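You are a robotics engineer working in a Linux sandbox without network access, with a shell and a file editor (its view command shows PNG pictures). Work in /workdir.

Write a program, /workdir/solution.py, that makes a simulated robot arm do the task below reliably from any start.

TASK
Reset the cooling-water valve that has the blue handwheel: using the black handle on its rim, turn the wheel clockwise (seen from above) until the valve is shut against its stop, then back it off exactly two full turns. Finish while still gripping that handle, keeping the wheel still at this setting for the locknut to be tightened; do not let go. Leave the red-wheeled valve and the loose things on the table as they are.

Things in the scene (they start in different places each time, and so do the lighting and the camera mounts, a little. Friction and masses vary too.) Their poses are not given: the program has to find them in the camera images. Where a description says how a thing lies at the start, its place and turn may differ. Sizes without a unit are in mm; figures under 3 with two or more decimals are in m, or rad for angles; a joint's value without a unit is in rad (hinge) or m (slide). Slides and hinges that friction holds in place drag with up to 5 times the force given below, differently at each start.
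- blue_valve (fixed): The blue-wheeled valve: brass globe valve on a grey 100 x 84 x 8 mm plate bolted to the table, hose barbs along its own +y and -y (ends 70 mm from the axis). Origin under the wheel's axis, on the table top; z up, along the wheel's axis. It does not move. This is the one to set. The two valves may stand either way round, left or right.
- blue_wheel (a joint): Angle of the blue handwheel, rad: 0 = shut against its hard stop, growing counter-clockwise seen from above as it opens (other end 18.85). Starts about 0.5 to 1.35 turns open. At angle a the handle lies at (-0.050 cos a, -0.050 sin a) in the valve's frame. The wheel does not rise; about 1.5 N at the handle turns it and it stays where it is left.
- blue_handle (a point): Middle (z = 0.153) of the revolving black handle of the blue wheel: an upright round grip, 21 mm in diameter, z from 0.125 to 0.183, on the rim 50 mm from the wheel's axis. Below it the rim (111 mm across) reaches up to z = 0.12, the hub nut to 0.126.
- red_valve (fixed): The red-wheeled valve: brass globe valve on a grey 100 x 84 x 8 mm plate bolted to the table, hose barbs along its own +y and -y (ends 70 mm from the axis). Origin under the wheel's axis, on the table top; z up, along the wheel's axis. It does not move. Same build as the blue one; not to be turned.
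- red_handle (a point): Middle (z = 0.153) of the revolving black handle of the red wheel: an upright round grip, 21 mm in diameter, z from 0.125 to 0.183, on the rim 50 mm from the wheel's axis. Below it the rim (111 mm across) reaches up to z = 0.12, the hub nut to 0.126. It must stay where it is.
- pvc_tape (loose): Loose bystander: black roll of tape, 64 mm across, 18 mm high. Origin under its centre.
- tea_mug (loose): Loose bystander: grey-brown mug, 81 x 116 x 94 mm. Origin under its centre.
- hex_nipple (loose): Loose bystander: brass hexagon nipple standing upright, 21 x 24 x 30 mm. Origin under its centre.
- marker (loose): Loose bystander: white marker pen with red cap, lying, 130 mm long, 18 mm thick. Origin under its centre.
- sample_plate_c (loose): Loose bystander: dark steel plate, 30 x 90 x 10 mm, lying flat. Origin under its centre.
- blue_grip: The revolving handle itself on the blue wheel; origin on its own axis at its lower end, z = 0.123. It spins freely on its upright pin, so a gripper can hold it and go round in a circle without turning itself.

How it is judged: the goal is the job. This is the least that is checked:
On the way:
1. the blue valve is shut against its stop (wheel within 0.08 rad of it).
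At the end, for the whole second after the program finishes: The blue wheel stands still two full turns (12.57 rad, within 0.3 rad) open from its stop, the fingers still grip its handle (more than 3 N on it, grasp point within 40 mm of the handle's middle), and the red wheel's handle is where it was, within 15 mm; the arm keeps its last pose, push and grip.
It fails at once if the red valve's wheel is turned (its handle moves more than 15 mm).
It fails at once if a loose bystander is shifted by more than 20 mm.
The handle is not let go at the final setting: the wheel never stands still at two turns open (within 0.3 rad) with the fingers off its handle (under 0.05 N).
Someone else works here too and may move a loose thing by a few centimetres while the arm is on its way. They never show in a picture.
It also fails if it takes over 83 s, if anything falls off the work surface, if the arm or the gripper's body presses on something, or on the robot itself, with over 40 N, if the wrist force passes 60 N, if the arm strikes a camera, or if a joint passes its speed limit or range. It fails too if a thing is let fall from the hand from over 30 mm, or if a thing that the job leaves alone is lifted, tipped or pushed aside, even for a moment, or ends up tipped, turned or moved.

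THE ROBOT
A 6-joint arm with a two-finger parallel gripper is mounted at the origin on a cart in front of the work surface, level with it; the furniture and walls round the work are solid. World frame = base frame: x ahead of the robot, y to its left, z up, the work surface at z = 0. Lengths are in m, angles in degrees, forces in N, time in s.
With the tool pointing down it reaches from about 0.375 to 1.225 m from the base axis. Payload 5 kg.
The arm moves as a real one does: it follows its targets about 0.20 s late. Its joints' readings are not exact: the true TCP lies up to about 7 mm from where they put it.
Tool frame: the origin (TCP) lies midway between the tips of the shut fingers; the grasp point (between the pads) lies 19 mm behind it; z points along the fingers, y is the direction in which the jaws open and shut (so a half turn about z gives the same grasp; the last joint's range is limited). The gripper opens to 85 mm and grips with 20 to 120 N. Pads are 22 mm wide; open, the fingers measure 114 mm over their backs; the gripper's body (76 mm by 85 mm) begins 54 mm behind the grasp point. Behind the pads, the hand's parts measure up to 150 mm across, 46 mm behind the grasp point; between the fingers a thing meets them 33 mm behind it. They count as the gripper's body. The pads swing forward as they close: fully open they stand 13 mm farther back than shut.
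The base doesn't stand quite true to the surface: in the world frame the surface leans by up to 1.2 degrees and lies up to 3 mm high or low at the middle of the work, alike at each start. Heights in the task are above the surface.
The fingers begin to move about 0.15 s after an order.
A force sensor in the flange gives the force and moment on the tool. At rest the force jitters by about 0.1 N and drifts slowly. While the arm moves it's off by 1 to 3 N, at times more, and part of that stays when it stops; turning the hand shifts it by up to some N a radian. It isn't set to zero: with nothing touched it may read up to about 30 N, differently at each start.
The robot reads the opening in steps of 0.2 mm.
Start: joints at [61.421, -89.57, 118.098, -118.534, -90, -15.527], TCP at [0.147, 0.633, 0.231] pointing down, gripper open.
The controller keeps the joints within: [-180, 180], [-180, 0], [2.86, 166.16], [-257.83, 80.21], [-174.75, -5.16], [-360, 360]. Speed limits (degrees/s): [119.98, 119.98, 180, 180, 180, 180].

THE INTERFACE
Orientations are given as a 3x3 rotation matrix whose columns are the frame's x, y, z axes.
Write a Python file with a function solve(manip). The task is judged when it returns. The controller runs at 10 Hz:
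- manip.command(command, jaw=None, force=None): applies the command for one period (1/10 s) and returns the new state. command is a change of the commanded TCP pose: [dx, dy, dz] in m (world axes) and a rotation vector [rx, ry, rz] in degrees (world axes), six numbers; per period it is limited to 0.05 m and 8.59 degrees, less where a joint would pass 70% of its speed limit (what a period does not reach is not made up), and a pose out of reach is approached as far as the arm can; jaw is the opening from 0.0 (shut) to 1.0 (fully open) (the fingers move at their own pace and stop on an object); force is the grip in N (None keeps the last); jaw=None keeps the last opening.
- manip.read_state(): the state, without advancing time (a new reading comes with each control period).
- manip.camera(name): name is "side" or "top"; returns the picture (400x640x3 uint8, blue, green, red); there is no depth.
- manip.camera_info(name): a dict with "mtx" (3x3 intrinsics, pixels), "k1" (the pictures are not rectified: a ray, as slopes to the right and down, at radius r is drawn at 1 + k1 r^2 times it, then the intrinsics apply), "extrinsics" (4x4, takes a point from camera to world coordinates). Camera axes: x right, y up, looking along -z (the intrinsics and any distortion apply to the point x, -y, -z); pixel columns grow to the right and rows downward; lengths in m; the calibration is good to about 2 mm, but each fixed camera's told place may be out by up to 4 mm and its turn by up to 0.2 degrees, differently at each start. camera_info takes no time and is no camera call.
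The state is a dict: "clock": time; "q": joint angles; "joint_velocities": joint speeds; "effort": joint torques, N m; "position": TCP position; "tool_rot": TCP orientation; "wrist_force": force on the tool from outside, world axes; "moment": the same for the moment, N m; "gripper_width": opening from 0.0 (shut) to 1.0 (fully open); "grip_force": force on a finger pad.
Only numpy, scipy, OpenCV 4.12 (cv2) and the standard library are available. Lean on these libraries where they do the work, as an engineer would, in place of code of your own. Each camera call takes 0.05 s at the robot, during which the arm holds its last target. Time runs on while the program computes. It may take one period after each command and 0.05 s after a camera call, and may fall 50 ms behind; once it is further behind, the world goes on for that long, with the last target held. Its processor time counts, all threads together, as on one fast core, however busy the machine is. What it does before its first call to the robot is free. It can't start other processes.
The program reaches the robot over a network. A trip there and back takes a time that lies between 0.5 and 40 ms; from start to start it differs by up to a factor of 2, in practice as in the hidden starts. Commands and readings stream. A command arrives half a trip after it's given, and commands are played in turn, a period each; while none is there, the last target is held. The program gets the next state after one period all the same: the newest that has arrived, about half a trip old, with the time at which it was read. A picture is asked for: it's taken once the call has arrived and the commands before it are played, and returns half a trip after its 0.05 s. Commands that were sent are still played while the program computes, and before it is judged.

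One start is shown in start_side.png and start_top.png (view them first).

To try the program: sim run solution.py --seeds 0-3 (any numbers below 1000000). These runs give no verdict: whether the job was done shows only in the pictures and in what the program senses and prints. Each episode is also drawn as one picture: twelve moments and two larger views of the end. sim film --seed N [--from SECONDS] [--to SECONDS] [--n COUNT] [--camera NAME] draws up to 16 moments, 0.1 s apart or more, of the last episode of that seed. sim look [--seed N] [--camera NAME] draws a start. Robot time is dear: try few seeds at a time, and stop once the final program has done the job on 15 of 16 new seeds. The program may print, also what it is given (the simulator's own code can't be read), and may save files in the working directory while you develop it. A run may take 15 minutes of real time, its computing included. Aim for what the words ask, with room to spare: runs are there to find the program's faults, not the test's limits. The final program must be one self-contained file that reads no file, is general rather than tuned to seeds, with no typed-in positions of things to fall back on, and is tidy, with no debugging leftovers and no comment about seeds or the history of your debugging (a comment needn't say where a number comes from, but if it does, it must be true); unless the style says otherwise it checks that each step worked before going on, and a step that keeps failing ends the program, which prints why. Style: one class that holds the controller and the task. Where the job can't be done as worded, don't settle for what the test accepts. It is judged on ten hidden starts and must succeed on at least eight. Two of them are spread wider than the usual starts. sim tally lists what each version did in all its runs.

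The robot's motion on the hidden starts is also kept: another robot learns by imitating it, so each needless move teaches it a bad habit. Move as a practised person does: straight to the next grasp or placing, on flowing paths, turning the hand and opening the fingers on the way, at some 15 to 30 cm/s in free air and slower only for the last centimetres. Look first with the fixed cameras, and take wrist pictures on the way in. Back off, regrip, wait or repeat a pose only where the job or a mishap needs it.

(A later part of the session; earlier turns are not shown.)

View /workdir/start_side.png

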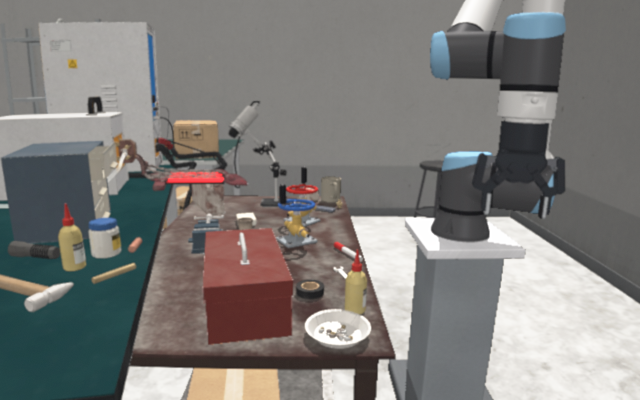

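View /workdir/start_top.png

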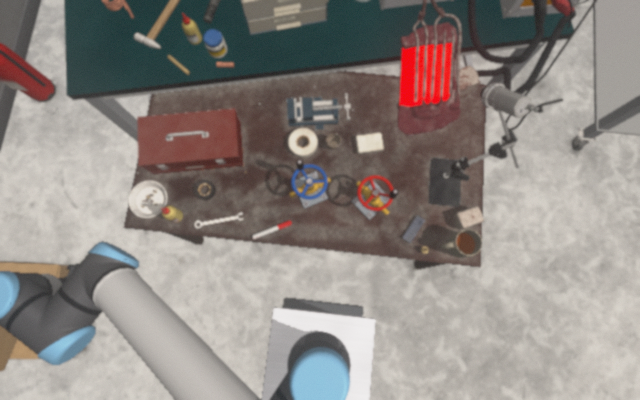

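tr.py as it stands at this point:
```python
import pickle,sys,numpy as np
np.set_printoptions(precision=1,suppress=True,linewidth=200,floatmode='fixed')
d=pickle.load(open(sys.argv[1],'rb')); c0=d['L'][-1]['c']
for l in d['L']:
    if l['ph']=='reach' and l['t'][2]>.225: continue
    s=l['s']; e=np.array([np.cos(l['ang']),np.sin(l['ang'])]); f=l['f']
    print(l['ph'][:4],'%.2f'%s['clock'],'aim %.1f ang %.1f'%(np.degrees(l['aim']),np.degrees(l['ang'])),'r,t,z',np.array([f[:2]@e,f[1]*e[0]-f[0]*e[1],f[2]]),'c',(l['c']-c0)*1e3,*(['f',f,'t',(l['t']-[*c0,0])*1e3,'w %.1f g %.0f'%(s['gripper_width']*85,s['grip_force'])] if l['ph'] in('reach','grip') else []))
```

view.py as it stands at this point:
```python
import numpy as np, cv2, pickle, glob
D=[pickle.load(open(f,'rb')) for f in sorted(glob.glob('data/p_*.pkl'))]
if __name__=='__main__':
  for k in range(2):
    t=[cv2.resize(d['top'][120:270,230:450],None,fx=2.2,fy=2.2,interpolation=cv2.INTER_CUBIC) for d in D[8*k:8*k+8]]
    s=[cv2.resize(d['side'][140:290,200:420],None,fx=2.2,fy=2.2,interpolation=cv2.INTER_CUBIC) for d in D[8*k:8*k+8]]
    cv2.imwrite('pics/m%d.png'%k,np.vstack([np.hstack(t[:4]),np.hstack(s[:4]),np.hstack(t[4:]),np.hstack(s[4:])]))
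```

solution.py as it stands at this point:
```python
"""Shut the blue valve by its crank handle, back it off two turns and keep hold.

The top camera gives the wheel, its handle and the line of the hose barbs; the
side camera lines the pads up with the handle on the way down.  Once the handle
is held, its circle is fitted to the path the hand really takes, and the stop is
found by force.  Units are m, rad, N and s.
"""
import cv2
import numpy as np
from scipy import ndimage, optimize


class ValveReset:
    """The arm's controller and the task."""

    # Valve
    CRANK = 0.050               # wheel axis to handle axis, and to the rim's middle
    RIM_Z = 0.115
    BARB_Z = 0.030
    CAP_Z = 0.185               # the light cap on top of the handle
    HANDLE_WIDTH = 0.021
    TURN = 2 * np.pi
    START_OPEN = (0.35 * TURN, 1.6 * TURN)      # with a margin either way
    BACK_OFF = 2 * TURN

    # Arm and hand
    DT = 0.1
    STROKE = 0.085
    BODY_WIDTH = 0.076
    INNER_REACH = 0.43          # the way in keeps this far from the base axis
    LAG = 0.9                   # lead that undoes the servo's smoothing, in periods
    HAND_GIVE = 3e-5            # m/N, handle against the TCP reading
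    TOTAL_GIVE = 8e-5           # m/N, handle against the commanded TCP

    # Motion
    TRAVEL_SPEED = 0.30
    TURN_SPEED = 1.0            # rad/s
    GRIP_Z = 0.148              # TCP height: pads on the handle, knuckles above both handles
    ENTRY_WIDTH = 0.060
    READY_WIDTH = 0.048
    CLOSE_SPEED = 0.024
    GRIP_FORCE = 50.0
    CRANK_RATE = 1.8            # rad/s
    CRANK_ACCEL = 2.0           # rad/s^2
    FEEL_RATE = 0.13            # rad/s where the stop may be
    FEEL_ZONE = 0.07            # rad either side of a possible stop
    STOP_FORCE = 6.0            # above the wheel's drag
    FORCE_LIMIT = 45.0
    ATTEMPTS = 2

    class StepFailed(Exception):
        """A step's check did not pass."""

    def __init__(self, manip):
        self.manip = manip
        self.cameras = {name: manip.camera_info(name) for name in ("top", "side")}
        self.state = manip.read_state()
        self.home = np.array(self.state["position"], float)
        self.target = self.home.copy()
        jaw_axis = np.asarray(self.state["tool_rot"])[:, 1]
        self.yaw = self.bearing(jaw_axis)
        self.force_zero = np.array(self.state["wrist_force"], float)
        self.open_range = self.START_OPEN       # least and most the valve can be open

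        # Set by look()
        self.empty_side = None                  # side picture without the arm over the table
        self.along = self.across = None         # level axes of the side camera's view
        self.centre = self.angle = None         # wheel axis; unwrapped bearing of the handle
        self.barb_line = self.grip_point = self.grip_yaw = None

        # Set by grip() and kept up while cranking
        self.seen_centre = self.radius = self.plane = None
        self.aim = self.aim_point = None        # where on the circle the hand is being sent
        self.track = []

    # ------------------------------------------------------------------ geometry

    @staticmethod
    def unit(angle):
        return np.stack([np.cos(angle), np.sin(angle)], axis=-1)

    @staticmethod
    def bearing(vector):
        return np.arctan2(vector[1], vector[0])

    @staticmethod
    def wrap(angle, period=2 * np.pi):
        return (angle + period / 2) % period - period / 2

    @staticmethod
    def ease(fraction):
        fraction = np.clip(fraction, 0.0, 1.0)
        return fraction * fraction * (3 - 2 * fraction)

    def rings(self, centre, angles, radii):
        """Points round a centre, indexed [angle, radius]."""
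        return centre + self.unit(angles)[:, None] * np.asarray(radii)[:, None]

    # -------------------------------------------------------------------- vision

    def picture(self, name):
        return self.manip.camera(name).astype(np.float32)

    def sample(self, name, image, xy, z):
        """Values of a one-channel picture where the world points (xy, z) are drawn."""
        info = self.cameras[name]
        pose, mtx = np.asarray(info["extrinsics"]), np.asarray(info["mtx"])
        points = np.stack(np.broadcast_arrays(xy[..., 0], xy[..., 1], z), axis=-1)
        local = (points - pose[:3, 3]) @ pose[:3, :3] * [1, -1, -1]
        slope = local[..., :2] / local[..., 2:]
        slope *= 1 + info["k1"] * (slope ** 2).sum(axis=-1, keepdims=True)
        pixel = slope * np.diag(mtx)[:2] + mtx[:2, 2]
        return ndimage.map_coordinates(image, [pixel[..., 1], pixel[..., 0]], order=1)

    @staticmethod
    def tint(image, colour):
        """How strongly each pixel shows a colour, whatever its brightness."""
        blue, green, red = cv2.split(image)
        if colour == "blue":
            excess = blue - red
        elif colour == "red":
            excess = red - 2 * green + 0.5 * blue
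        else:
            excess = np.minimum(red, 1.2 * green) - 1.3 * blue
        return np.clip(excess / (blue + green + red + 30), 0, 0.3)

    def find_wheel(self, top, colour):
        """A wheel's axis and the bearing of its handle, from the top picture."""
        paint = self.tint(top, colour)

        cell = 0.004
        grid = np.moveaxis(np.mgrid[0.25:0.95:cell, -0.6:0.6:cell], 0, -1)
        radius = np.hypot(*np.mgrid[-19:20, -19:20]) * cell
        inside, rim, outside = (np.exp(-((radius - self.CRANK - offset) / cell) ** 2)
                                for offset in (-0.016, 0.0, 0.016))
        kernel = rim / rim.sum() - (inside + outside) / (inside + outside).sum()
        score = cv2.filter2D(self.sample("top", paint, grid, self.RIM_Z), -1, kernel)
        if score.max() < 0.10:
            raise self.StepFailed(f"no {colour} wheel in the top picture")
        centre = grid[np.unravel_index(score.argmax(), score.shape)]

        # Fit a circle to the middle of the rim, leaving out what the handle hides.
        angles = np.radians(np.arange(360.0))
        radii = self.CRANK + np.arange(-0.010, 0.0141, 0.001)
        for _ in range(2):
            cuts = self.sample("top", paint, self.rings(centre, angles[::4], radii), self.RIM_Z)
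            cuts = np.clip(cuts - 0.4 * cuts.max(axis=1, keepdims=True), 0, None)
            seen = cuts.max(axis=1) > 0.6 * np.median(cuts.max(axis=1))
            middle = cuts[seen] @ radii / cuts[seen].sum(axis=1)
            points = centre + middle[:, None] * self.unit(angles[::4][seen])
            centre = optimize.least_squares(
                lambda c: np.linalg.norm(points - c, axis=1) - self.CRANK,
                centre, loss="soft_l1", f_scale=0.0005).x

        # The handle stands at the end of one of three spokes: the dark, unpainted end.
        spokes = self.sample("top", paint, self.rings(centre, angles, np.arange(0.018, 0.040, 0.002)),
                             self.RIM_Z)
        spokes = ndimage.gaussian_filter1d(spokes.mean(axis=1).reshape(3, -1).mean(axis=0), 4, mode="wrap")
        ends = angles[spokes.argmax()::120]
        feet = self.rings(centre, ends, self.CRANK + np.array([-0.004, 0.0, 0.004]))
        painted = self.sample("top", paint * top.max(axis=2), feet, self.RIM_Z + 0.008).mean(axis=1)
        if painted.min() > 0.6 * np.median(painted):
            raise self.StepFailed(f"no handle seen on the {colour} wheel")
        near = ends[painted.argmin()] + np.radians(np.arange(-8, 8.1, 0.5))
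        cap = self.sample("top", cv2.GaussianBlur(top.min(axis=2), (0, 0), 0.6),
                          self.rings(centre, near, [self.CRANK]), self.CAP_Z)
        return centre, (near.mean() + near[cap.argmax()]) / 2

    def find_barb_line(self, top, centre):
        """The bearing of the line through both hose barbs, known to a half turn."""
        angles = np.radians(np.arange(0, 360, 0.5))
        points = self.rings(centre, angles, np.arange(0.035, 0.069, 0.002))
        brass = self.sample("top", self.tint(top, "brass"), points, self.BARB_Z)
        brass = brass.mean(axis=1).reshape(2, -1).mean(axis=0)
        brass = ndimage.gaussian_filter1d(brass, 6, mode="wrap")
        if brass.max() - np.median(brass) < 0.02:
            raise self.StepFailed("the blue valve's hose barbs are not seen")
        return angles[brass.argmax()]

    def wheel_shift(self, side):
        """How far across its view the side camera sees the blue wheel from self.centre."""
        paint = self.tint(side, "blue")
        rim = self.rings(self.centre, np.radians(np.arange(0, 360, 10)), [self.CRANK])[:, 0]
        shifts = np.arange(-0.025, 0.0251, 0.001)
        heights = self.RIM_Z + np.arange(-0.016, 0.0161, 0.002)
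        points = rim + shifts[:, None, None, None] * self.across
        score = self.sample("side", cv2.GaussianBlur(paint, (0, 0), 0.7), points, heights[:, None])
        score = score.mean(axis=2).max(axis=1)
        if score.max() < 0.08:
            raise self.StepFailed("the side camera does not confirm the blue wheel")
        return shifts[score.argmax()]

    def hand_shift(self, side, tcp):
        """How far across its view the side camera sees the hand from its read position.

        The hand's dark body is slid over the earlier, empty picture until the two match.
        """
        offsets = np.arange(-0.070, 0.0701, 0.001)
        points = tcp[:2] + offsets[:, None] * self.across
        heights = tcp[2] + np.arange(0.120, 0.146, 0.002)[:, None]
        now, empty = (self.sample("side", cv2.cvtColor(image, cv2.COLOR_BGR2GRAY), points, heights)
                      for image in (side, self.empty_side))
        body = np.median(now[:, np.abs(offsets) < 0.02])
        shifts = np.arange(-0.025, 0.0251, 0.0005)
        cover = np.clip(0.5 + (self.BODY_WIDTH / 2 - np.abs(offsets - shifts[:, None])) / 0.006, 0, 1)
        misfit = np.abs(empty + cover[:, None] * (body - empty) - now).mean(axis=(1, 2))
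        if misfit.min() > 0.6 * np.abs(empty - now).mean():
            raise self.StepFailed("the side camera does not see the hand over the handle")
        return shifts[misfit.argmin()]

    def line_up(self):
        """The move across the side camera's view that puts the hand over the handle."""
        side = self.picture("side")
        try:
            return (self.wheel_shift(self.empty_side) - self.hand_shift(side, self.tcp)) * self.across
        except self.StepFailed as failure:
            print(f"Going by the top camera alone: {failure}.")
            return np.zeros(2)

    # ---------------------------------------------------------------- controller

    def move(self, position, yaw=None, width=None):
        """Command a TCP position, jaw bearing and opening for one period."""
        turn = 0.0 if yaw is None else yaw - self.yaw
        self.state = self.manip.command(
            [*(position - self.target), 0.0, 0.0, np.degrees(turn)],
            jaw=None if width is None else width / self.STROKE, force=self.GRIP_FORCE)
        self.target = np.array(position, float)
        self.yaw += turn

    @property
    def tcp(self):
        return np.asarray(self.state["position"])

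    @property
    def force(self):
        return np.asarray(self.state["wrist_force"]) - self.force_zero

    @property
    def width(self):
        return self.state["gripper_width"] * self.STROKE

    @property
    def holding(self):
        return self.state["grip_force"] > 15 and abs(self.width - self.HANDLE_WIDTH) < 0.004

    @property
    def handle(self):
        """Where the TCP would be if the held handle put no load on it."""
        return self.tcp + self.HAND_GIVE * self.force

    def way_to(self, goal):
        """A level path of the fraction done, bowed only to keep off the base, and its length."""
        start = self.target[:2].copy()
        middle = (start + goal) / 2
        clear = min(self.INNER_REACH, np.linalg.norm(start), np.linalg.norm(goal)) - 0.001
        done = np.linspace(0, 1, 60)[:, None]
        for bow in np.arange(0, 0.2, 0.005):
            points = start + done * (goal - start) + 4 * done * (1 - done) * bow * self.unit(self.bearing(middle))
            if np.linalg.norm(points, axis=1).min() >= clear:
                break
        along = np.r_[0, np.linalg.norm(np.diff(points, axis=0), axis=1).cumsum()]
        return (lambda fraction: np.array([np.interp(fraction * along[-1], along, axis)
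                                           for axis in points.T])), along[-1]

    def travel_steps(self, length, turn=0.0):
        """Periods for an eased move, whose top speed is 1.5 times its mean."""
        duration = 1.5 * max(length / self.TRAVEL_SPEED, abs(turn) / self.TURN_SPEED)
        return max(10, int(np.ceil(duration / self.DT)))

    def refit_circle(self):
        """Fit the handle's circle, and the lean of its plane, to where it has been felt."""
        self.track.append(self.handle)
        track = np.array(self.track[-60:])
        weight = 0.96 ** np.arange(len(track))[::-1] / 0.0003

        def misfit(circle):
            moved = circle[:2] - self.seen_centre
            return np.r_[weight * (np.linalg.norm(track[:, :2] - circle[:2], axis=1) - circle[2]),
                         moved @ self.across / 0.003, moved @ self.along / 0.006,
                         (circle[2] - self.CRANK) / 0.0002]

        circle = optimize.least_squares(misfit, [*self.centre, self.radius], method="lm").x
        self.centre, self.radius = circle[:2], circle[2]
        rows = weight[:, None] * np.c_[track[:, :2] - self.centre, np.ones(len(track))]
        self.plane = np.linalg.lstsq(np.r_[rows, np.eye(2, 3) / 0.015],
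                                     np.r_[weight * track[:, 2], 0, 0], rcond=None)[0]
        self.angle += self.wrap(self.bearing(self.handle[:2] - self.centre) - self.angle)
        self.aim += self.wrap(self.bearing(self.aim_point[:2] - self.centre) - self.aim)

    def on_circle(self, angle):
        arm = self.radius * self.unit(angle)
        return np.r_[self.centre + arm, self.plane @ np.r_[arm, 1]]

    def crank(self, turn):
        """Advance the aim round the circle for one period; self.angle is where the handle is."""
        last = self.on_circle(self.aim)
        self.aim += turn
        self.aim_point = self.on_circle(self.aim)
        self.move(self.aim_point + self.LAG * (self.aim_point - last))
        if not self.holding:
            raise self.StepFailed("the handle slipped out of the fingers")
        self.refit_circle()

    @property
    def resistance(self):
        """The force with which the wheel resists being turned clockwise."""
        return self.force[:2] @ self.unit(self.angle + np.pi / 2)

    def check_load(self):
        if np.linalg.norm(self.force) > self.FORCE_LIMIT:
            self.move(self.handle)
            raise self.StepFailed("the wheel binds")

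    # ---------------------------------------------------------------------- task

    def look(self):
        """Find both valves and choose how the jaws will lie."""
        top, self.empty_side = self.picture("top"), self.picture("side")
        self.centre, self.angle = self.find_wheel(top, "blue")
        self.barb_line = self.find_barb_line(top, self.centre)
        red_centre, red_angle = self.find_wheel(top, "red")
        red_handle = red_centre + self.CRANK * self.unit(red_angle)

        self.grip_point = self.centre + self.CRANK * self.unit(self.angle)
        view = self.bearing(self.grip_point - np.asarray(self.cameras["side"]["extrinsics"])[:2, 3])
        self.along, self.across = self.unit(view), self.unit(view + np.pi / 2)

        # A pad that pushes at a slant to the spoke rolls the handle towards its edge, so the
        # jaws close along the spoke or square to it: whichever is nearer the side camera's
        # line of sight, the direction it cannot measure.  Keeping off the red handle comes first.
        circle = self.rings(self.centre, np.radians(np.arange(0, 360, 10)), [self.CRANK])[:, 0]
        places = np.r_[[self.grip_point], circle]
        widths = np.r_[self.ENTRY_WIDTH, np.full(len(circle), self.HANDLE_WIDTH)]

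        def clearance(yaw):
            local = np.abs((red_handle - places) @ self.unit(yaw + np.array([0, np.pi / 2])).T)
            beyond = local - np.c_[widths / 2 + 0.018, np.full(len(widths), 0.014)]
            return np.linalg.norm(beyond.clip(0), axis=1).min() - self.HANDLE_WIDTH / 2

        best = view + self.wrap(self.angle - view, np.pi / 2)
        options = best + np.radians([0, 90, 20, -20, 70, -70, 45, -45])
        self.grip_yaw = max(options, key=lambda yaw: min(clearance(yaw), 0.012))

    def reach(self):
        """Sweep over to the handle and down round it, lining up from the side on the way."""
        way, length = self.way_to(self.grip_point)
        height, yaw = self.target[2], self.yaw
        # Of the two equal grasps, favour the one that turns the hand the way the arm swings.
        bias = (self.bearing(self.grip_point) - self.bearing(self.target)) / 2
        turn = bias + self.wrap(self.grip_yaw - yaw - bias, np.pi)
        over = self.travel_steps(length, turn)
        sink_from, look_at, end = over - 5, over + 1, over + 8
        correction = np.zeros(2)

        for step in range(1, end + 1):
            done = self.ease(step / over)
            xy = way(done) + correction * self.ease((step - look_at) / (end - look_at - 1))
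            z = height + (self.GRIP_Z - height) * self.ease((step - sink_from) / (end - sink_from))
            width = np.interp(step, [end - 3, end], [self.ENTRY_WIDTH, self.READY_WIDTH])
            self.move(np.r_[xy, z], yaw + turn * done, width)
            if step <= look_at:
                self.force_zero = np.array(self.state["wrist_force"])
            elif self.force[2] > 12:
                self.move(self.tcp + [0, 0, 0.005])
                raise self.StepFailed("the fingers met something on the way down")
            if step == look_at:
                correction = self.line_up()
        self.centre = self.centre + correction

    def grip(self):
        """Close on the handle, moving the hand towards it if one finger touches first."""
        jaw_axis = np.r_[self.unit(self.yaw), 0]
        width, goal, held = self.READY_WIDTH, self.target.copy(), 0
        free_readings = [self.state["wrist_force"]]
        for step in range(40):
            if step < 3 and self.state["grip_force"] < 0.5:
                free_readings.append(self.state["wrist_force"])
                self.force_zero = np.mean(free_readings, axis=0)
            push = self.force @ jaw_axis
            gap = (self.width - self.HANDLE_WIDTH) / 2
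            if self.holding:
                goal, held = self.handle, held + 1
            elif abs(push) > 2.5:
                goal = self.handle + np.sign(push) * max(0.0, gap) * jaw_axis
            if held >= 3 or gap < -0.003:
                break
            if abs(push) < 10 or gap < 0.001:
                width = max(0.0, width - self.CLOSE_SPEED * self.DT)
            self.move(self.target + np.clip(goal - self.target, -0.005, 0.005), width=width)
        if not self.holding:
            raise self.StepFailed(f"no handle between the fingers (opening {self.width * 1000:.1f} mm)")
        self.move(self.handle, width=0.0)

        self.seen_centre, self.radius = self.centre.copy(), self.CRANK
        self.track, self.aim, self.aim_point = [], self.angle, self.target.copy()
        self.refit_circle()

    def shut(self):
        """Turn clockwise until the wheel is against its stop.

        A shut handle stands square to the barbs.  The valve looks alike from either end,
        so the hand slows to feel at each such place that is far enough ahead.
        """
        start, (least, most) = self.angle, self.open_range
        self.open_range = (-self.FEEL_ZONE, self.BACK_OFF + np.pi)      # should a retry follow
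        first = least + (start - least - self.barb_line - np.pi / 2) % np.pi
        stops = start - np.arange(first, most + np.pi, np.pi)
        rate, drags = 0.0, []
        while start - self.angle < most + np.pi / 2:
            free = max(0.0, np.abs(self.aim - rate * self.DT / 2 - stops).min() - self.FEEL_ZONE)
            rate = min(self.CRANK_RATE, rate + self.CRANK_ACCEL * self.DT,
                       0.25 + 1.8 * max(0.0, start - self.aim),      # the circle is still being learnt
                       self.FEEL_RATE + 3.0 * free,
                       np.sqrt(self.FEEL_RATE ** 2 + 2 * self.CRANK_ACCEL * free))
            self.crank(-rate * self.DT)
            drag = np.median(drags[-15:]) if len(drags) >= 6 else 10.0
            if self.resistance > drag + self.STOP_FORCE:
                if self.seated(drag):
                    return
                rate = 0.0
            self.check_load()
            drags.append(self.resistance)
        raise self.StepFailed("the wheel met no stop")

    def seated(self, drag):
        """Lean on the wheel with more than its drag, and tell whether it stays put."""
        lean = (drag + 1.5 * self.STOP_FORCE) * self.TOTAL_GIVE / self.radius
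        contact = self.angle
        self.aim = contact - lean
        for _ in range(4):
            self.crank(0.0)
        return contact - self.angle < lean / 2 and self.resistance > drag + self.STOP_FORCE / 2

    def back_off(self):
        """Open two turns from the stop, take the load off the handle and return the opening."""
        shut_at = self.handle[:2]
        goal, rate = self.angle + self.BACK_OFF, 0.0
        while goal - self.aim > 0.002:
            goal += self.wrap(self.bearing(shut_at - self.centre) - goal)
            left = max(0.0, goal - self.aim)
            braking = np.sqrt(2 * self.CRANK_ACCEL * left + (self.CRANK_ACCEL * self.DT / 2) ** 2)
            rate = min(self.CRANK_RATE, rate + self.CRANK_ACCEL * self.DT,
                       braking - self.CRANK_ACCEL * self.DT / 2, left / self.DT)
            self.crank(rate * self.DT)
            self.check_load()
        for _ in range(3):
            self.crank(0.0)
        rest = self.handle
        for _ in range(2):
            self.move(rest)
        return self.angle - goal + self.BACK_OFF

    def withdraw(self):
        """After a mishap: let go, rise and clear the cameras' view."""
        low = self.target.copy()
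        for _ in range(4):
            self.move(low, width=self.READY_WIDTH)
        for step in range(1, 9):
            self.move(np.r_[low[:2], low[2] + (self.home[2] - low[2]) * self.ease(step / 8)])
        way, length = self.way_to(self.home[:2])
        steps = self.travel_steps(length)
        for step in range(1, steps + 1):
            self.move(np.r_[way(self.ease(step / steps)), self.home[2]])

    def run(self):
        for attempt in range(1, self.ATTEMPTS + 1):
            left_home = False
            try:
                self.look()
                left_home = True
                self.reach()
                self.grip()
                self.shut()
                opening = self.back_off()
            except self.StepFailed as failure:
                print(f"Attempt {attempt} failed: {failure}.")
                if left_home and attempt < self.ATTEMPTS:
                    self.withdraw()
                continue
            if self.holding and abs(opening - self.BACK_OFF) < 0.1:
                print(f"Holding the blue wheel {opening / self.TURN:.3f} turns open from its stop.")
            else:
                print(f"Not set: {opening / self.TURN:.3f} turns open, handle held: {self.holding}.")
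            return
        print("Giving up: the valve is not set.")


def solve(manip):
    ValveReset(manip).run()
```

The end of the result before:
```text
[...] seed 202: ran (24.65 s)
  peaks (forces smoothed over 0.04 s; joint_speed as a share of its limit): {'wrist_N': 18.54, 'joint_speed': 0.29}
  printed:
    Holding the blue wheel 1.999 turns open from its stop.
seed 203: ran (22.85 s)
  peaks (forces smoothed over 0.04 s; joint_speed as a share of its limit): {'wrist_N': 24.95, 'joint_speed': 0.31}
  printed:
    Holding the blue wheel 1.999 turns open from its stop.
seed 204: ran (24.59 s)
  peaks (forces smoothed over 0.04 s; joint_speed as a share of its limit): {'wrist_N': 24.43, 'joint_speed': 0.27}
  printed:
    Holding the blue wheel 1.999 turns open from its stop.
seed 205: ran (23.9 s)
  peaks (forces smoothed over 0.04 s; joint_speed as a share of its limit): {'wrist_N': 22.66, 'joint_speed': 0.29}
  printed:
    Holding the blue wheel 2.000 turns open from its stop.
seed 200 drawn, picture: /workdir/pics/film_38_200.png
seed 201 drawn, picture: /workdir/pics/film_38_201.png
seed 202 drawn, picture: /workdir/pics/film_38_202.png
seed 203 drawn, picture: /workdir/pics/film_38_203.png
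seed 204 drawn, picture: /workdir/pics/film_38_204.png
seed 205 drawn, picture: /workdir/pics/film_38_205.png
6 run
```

```bash
cd /workdir; cat solution.py tail.txt > dev.py; sim run dev.py --seeds 200; f=$(ls data/r_*.pkl | tail -1); python3 tr.py $f | sed 's/  */ /g' | grep -B7 -A3 -E 'seat|grip'; python3 an.py | tail -16
```

View /workdir/pics/a.png

```text
seed 200: ran (21.35 s)
  peaks (forces smoothed over 0.04 s; joint_speed as a share of its limit): {'wrist_N': 44.34, 'joint_speed': 0.27}
  printed:
    Holding the blue wheel 2.000 turns open from its stop.
    data/r_1799220800981239092.pkl {'reach': 1.7, 'grip': 29.0, 'shut': 26.6, 'seated': 46.4, 'back_off': 14.2}
    start turns 0.82 stop 169.1 err -5.4 | side 0.0 hand -3.5 | c-seen [-0.7  3.7] c [0.524 0.158] R 50.11 [0.0127 0.0012 0.1486] a0 103 yaw -77 seats 4
seed 200 drawn, picture: /workdir/pics/film_39_200.png
1 run
15731008.pkl a0 27 pad offset [ 2.8 -2.1]
04596100.pkl a0 278 pad offset [-1.0 -2.7]
81239092.pkl a0 103 pad offset [0.0 0.0]
59 [ 0.6  0.1  0.6  0.6 -0.4 -1.4 -0.9 -1.4 -0.9]
258 [ 1.1  1.1  1.1  0.6  0.6 -0.9 -0.9 -1.4 -1.4]
132 [ 0.5  0.5  1.0  0.5 -0.0 -1.0 -0.5 -1.0 -1.0]
190 [-0.3  0.7 -0.8  0.2  1.2  1.7  1.2  2.7  2.2]
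260 [ 1.0 -0.5  2.0 -0.5 -0.5 -0.5  0.5 -1.0 -1.0]
252 [ 1.1  0.6  2.1 -0.4  2.1  1.6  2.1  1.6  0.6]
44 [0.7 1.2 0.7 0.7 1.7 1.7 1.7 2.2 1.7]
106 [-0.5 -0.0 -0.5 -0.0  0.5  1.0  0.5  1.5  1.5]
123 [2.8 2.8 2.8 2.3 4.3 3.8 3.3 4.3 3.3]
27 [ 0.2 -0.3  0.7  0.2 -0.8 -1.3 -0.8 -1.8 -1.3]
278 [ 0.8  2.8 -1.2  2.3  1.8  2.3  0.8  3.8  2.8]
103 [-5.4 -4.9 -1.9 -2.4 -7.4 -3.9 -2.9 -4.9 -3.4]
[0.2 0.3 0.5 0.3 0.2 0.2 0.3 0.4 0.2] [1.9 1.9 1.4 1.2 2.7 2.0 1.6 2.6 2.0] [5.4 4.9 2.8 2.4 7.4 3.9 3.3 4.9 3.4]
AttributeError: 'NoneType' object has no attribute 'degrees'

The above exception was the direct cause of the following exception:

Traceback (most recent call last):
  File "/workdir/tr.py", line 7, in <module>
    print(l['ph'][:4],'%.2f'%s['clock'],'aim %.1f ang %.1f'%(np.degrees(l['aim']),np.degrees(l['ang'])),'r,t,z',np.array([f[:2]@e,f[1]*e[0]-f[0]*e[1],f[2]]),'c',(l['c']-c0)*1e3,*(['f',f,'t',(l['t']-[*c0,0])*1e3,'w %.1f g %.0f'%(s['gripper_width']*85,s['grip_force'])] if l['ph'] in('reach','grip') else []))
                                                             ~~~~~~~~~~^^^^^^^^^^
TypeError: loop of ufunc does not support argument 0 of type NoneType which has no callable degrees method
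```

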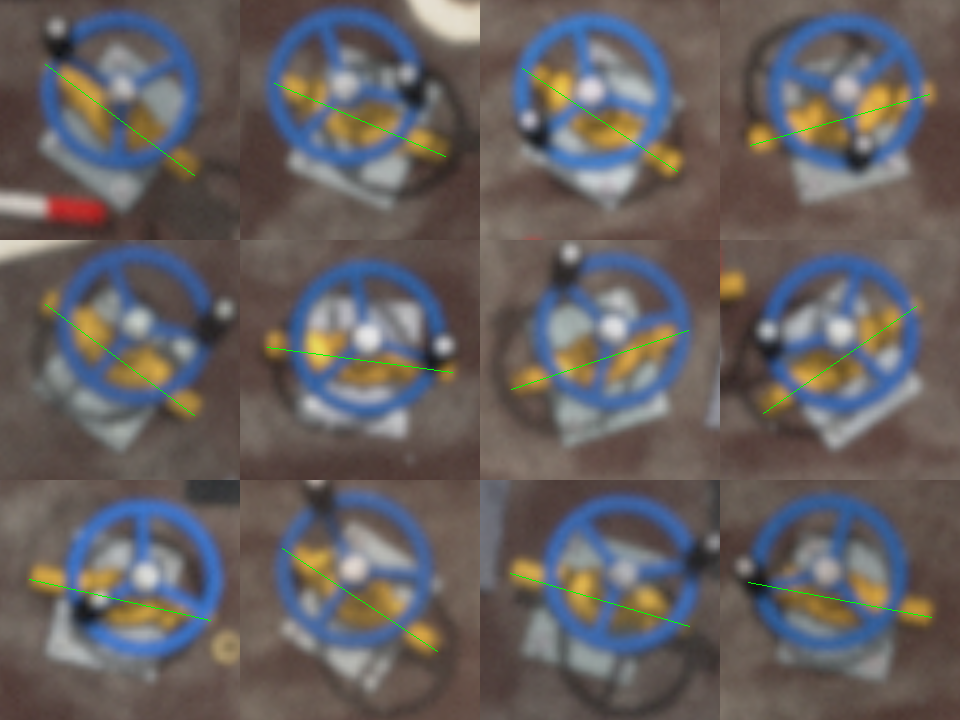

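```bash
cd /workdir; cat > an3.py <<'E'
import pickle,glob,numpy as np,cv2,itertools
from scipy import ndimage
from solution import ValveReset as V
np.set_printoptions(precision=1,suppress=True,linewidth=200,floatmode='fixed')
v=V.__new__(V); seen={}
for f in sorted(glob.glob('data/r_*.pkl')):
    d=pickle.load(open(f,'rb'))
    if 'stop' in d['n']: seen[round(np.degrees(d['n']['a0']))]=d
S=[]
for d in seen.values():
    v.cameras=d['cams']; top=d['pics'][0][1].astype(np.float32); c,a=v.find_wheel(top,'blue'); S.append((d['cams'],top,c,a,d['n']['stop'],v.tint(top,'brass'),v.tint(top,'blue')))
if __name__=='__main__':
  ims=[]
  for z in (.025,.03,.035,.04,.045,.05):
    num=den=0
    for cams,top,c,a,st,br,bl in S:
        v.cameras=cams; u=np.arange(-.09,.09,.0005); w=np.arange(-.04,.0401,.0005)
        P=c+u[None,:,None]*v.unit(st+np.pi/2)+w[:,None,None]*v.unit(st)
        W=np.clip(1-v.sample('top',cv2.dilate(bl,np.ones((3,3))),P,z)/.15,0,1); num=num+v.sample('top',br,P,z)*W; den=den+W
    m=num/(den+.1); ims.append(m)
    print(z,[round(float((m[:,np.abs(np.abs(u)-r)<.004].sum(1)**3@w)/(m[:,np.abs(np.abs(u)-r)<.004].sum(1)**3).sum()*1e3),1) for r in (.035,.045,.055,.065)])
  cv2.imwrite('pics/a.png',np.vstack([np.hstack(ims[:3]),np.hstack(ims[3:])])*800)
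E
python3 an3.py
```

View /workdir/pics/a.png

```text
0.025 [-3.3, -3.9, -3.3, -3.5]
0.03 [-2.4, -2.8, -2.3, -2.5]
0.035 [-1.5, -1.8, -1.2, -1.5]
0.04 [-0.6, -0.8, -0.2, -0.6]
0.045 [0.4, 0.2, 0.9, 0.4]
0.05 [1.5, 1.2, 1.9, 1.4]
[ WARN:0@7.428] global loadsave.cpp:1063 imwrite_ Unsupported depth image for selected encoder is fallbacked to CV_8U.
```

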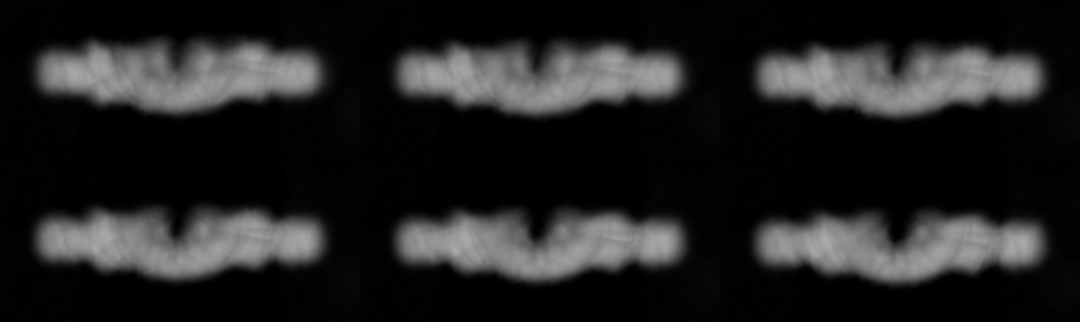

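```bash
cd /workdir; cat > an4.py <<'E'
from an3 import *
from view import D
def old(top,c,a,br,bl,z,r0):
    ang=np.radians(np.arange(0,360,.5)); b=v.sample('top',br,v.rings(c,ang,np.arange(r0,.069,.002)),z)
    return ang[ndimage.gaussian_filter1d(b.mean(1).reshape(2,-1).mean(0),6,mode='wrap').argmax()]
def fit(top,c,a,br,bl,z,r0,dil=3,hw=.010):
    ang=np.radians(np.arange(0,360,2.)); rad=np.arange(r0,.067,.002); P=v.rings(c,ang,rad)
    b=v.sample('top',br,P,z)
    w=np.clip(1-v.sample('top',cv2.dilate(bl,np.ones((dil,dil))),P,z)/.15,0,1)
    o=v.cameras['top']['extrinsics'][:3,3]; h=c+.05*v.unit(a)
    for hz in np.arange(.125,.186,.015):
        w*=np.linalg.norm(P-(o[:2]+(h-o[:2])*(o[2]-z)/(o[2]-hz)),axis=-1)>.016
    lines=np.radians(np.arange(0,180,.25))
    lat=np.abs(np.sin(ang-lines[:,None]))[...,None]*rad
    m=np.clip(.5+(np.interp(rad,[.042,.05],[.015,hw])-lat)/.008,0,1)
    sc=(m*w*b).sum((1,2))/np.sqrt((m*m*w).sum((1,2))*(b*b*w).sum())
    fit.q=sc.max(); return lines[sc.argmax()]
for name,fn in [('old.03',lambda *x:old(*x,.03,.035)),('old',lambda *x:old(*x,.042,.035)),('old45',lambda *x:old(*x,.042,.045)),('fit30',lambda *x:fit(*x,.042,.03)),('fit36',lambda *x:fit(*x,.042,.036)),('fit46',lambda *x:fit(*x,.042,.046)),('fit30d1',lambda *x:fit(*x,.042,.03,1)),('fit36d1',lambda *x:fit(*x,.042,.036,1))]:
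    e=[];q=[]
    for cams,top,c,a,st,br,bl in S:
        v.cameras=cams; e.append(np.degrees(v.wrap(st-fn(top,c,a,br,bl)-np.pi/2,np.pi))); q.append(getattr(fit,'q',0))
    print(name,np.array(e),'%.2f %.2f'%(np.mean(e),np.std(e)),'q %.2f'%min(q))
E
python3 an4.py
```

```text
old.03 [ 0.6  1.1  0.5 -0.3  1.0  1.1  0.7 -0.5  2.8  0.2  0.8 -5.4] 0.20 1.88 q 0.00
old [ 0.6  1.1  1.0 -0.8  2.0  2.1  0.7 -0.5  2.8  0.7 -1.7 -0.9] 0.57 1.31 q 0.00
old45 [ 0.6  0.6  1.0 -0.3  1.0  0.6  0.2 -0.5  0.8  0.7 -0.7  0.6] 0.36 0.57 q 0.00
fit30 [ 1.1 -0.7 -0.5 -0.3 -0.2 -0.9 -0.8  0.2  0.0  0.2 -1.0 -0.2] -0.26 0.57 q 0.94
fit36 [ 0.8 -0.4 -0.5  0.2  0.3 -0.4 -0.1  0.7  0.5 -0.0 -0.2 -0.4] 0.03 0.45 q 0.93
fit46 [ 0.6 -0.2 -0.5  0.9  0.5  0.1  0.4  0.7  0.8 -0.3  0.5 -0.7] 0.24 0.52 q 0.96
fit30d1 [ 0.6 -0.2 -0.3 -0.6  0.3 -0.2 -0.1 -0.0 -0.2  0.2 -1.5 -0.4] -0.20 0.49 q 0.79
fit36d1 [ 0.8 -0.2 -0.3 -0.6  0.8 -0.2  0.2 -0.0  0.0 -0.0 -1.2 -0.2] -0.07 0.52 q 0.77
```

```bash
cd /workdir; python3 - <<'E'
s=open('solution.py').read()
def rep(a,b):
    global s
    assert s.count(a)==1,a
    s=s.replace(a,b)
rep("BARB_Z = 0.030","BARB_Z = 0.042")
rep("FEEL_ZONE = 0.07","FEEL_ZONE = 0.06")
a=s.index("    def find_barb_line"); b=s.index("    def wheel_shift")
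s=s[:a]+'''    def find_barb_line(self, top, centre, handle):
        """The bearing of the line through both hose barbs, known to a half turn.

        Their outline is matched to the brass that the wheel and its handle leave in view.
        """
        angles, radii = np.radians(np.arange(0, 360, 2)), np.arange(0.036, 0.067, 0.002)
        points = self.rings(centre, angles, radii)
        brass = self.sample("top", self.tint(top, "brass"), points, self.BARB_Z)
        wheel = cv2.dilate(self.tint(top, "blue"), np.ones((3, 3), np.uint8))
        seen = np.clip(1 - self.sample("top", wheel, points, self.BARB_Z) / 0.15, 0, 1)
        eye = np.asarray(self.cameras["top"]["extrinsics"])[:3, 3]
        for z in np.linspace(self.RIM_Z + 0.01, self.CAP_Z, 5):
            hidden = eye[:2] + (handle - eye[:2]) * (eye[2] - self.BARB_Z) / (eye[2] - z)
            seen *= np.linalg.norm(points - hidden, axis=-1) > 0.016

        lines = np.radians(np.arange(0, 180, 0.5))
        half_width = np.interp(radii, [0.042, 0.050], [0.015, 0.010])       # nut, then barb
        off_line = np.abs(np.sin(angles - lines[:, None]))[..., None] * radii
        outline = np.clip(0.5 + (half_width - off_line) / 0.008, 0, 1)
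        match = np.tensordot(outline, seen * brass) / np.sqrt(
            np.tensordot(outline ** 2, seen) * (seen * brass ** 2).sum() + 1e-9)
        if match.max() < 0.6:
            raise self.StepFailed("the blue valve's hose barbs are not seen")
        return lines[match.argmax()]

'''+s[b:]
rep("""        self.barb_line = self.find_barb_line(top, self.centre)
""","""        self.grip_point = self.centre + self.CRANK * self.unit(self.angle)
        self.barb_line = self.find_barb_line(top, self.centre, self.grip_point)
""")
rep("""        self.grip_point = self.centre + self.CRANK * self.unit(self.angle)
        view =""","""        view =""")
rep("""            free = max(0.0, np.abs(self.aim - rate * self.DT / 2 - stops).min() - self.FEEL_ZONE)
""","""            ahead, behind = self.aim - rate * self.DT / 2 - stops, stops - self.angle
            free = max(0.0, np.maximum(ahead, behind).min() - self.FEEL_ZONE)
""")
open('solution.py','w').write(s)
E
python3 - <<'E'
from an3 import *
e=[]
for cams,top,c,a,st,br,bl in S:
    v.cameras=cams; e.append(np.degrees(v.wrap(st-v.find_barb_line(top,c,c+.05*v.unit(a))-np.pi/2,np.pi)))
print(np.array(e))
E
sim run solution.py --seeds 300-307 | grep -v drawn
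```

```text
[ 0.6 -0.4 -0.5  0.2  0.0 -0.4  0.2  0.5  0.3  0.2 -0.2 -0.4]
seed 300: ran (24.92 s, 0.07 s of it while the program computed)
  peaks (forces smoothed over 0.04 s; joint_speed as a share of its limit): {'wrist_N': 25.59, 'joint_speed': 0.32}
  printed:
    Holding the blue wheel 1.999 turns open from its stop.
seed 301: ran (24.52 s, 0.07 s of it while the program computed)
  peaks (forces smoothed over 0.04 s; joint_speed as a share of its limit): {'wrist_N': 23.4, 'joint_speed': 0.33}
  printed:
    Holding the blue wheel 2.000 turns open from its stop.
seed 302: ran (26.84 s, 0.09 s of it while the program computed)
  peaks (forces smoothed over 0.04 s; joint_speed as a share of its limit): {'wrist_N': 25.4, 'joint_speed': 0.34}
  printed:
    Holding the blue wheel 1.999 turns open from its stop.
seed 303: ran (21.43 s, 0.09 s of it while the program computed)
  peaks (forces smoothed over 0.04 s; joint_speed as a share of its limit): {'wrist_N': 20.17, 'joint_speed': 0.32}
  printed:
    Holding the blue wheel 1.999 turns open from its stop.
seed 304: ran (19.94 s, 0.08 s of it while the program computed)
  peaks (forces smoothed over 0.04 s; joint_speed as a share of its limit): {'wrist_N': 20.74, 'joint_speed': 0.29}
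  printed:
    Holding the blue wheel 1.999 turns open from its stop.
seed 305: ran (25.52 s, 0.07 s of it while the program computed)
  peaks (forces smoothed over 0.04 s; joint_speed as a share of its limit): {'wrist_N': 16.7, 'joint_speed': 0.34}
  printed:
    Holding the blue wheel 2.000 turns open from its stop.
seed 306: ran (24.37 s, 0.07 s of it while the program computed)
  peaks (forces smoothed over 0.04 s; joint_speed as a share of its limit): {'wrist_N': 31.73, 'joint_speed': 0.34}
  printed:
    Holding the blue wheel 1.999 turns open from its stop.
seed 307: ran (21.47 s, 0.11 s of it while the program computed)
  peaks (forces smoothed over 0.04 s; joint_speed as a share of its limit): {'wrist_N': 30.29, 'joint_speed': 0.34}
  printed:
    Holding the blue wheel 1.999 turns open from its stop.
8 run
```

```bash
cd /workdir; sim run solution.py --seeds 308-315 | tee out.txt; sim tally; python3 - <<'E'
import cv2,glob,numpy as np
ims=[]
for k in range(300,316):
    im=cv2.imread(sorted(glob.glob(f'pics/film_*_{k}.png'))[-1])
    a=cv2.resize(im[820:900+60,780:980],None,fx=1.9,fy=1.9,interpolation=cv2.INTER_CUBIC); ims.append(a)
cv2.imwrite('pics/a.png',np.vstack([np.hstack(ims[k:k+4]) for k in range(0,16,4)]))
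E
```

View /workdir/pics/a.png

```text
seed 308: ran (26.9 s, 0.1 s of it while the program computed)
  peaks (forces smoothed over 0.04 s; joint_speed as a share of its limit): {'wrist_N': 30.08, 'joint_speed': 0.33}
  printed:
    Holding the blue wheel 1.999 turns open from its stop.
seed 309: ran (20.68 s, 0.12 s of it while the program computed)
  peaks (forces smoothed over 0.04 s; joint_speed as a share of its limit): {'wrist_N': 24.89, 'joint_speed': 0.28}
  printed:
    Holding the blue wheel 1.999 turns open from its stop.
seed 310: ran (19.26 s, 0.09 s of it while the program computed)
  peaks (forces smoothed over 0.04 s; joint_speed as a share of its limit): {'wrist_N': 20.03, 'joint_speed': 0.26}
  printed:
    Holding the blue wheel 1.999 turns open from its stop.
seed 311: ran (19.81 s, 0.07 s of it while the program computed)
  peaks (forces smoothed over 0.04 s; joint_speed as a share of its limit): {'wrist_N': 21.49, 'joint_speed': 0.26}
  printed:
    Holding the blue wheel 2.000 turns open from its stop.
seed 312: ran (25.17 s, 0.11 s of it while the program computed)
  peaks (forces smoothed over 0.04 s; joint_speed as a share of its limit): {'wrist_N': 26.19, 'joint_speed': 0.29}
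  printed:
    Holding the blue wheel 1.999 turns open from its stop.
seed 313: ran (24.94 s, 0.07 s of it while the program computed)
  peaks (forces smoothed over 0.04 s; joint_speed as a share of its limit): {'wrist_N': 32.37, 'joint_speed': 0.32}
  printed:
    Holding the blue wheel 1.999 turns open from its stop.
seed 314: ran (20.26 s, 0.11 s of it while the program computed)
  peaks (forces smoothed over 0.04 s; joint_speed as a share of its limit): {'wrist_N': 16.89, 'joint_speed': 0.31}
  printed:
    Holding the blue wheel 2.000 turns open from its stop.
seed 315: ran (25.48 s, 0.09 s of it while the program computed)
  peaks (forces smoothed over 0.04 s; joint_speed as a share of its limit): {'wrist_N': 28.41, 'joint_speed': 0.34}
  printed:
    Holding the blue wheel 1.999 turns open from its stop.
seed 308 drawn, picture: /workdir/pics/film_55_308.png
seed 309 drawn, picture: /workdir/pics/film_55_309.png
seed 310 drawn, picture: /workdir/pics/film_55_310.png
seed 311 drawn, picture: /workdir/pics/film_55_311.png
seed 312 drawn, picture: /workdir/pics/film_55_312.png
seed 313 drawn, picture: /workdir/pics/film_55_313.png
seed 314 drawn, picture: /workdir/pics/film_55_314.png
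seed 315 drawn, picture: /workdir/pics/film_55_315.png
8 run
version 1, probe.py: 2 runs, on seeds 0-1; peak wrist force 0 N, highest fall 0 mm, largest shift of a thing to be left alone 0 mm
version 2, probe.py: 14 runs, on seeds 2-15; peak wrist force 0 N, highest fall 0 mm, largest shift of a thing to be left alone 0 mm
version 3, exp1.py: 2 runs, on seeds 0,3; peak wrist force 32 N, highest fall 0 mm, largest shift of a thing to be left alone 0 mm
version 4, dev.py: 2 runs, on seeds 0,11; peak wrist force 29 N, highest fall 0 mm, largest shift of a thing to be left alone 0 mm
version 5, dev.py: 4 runs, on seeds 4,12-14; peak wrist force 41 N, highest fall 0 mm, largest shift of a thing to be left alone 0 mm
version 6, dev.py: 4 runs, on seeds 4,12-13,15; peak wrist force 39 N, highest fall 0 mm, largest shift of a thing to be left alone 0 mm
version 7, dev.py: 4 runs, on seeds 100-103; peak wrist force 32 N, highest fall 0 mm, largest shift of a thing to be left alone 0 mm
version 8, solution.py: 6 runs, on seeds 200-205; peak wrist force 44 N, highest fall 0 mm, largest shift of a thing to be left alone 0 mm
version 9, dev.py: 1 runs, on seeds 200; peak wrist force 44 N, highest fall 0 mm, largest shift of a thing to be left alone 0 mm
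version 10, solution.py as it stands: 16 runs, on seeds 300-315; peak wrist force 32 N, highest fall 0 mm, largest shift of a thing to be left alone 0 mm
```

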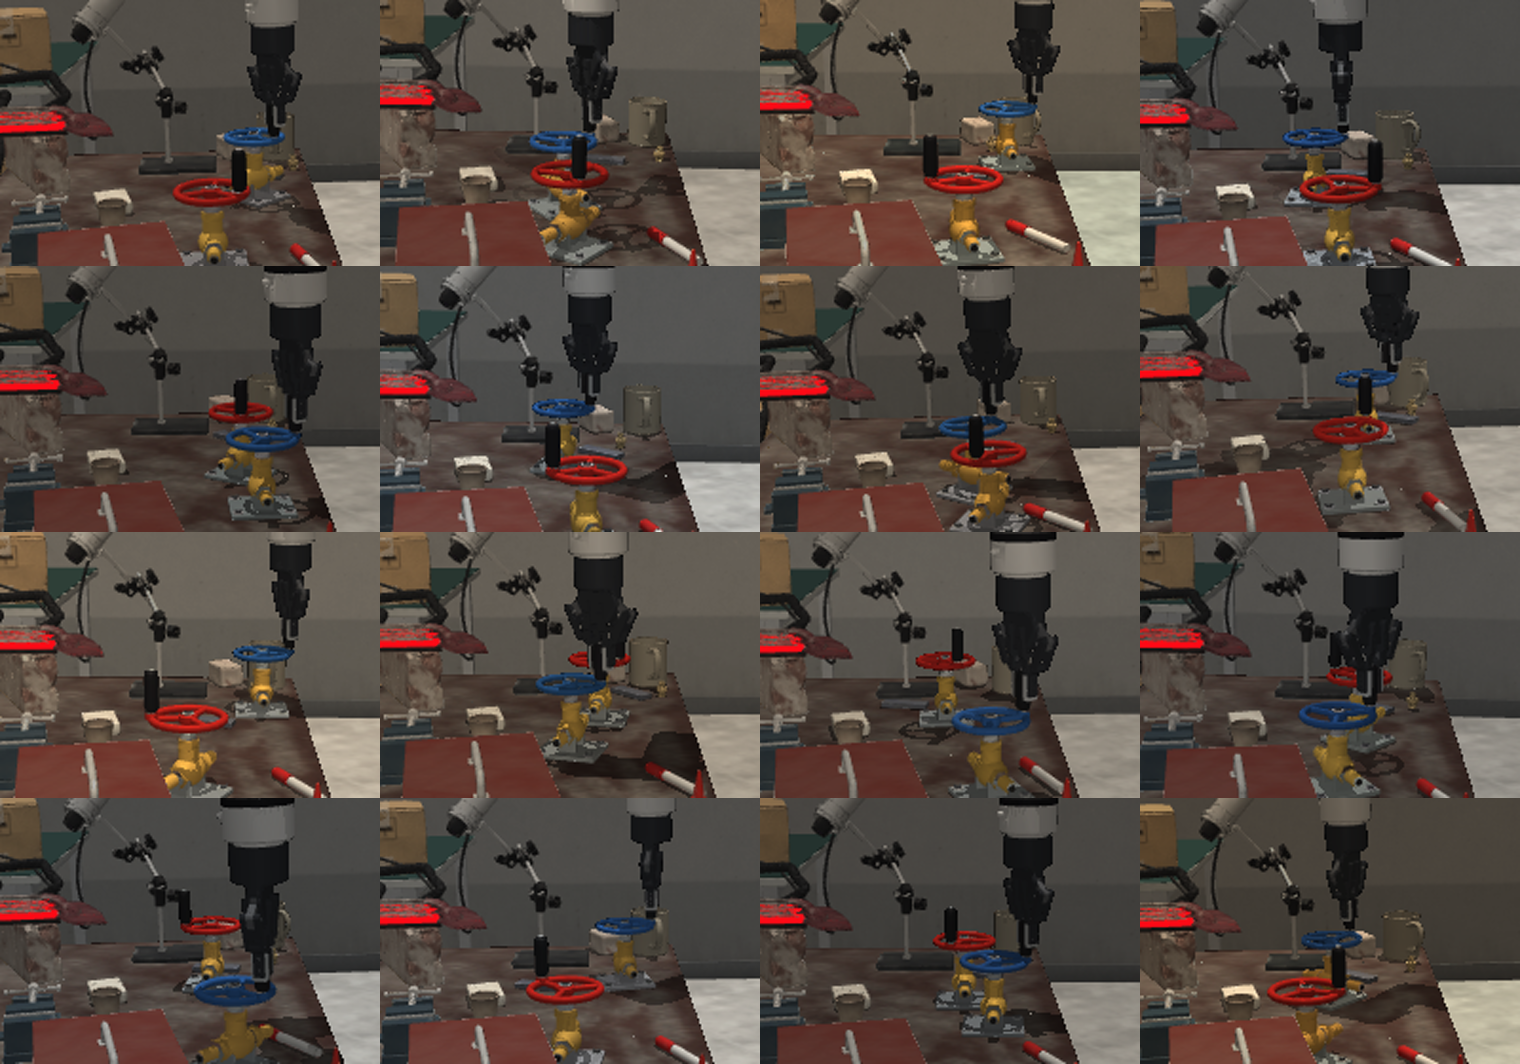

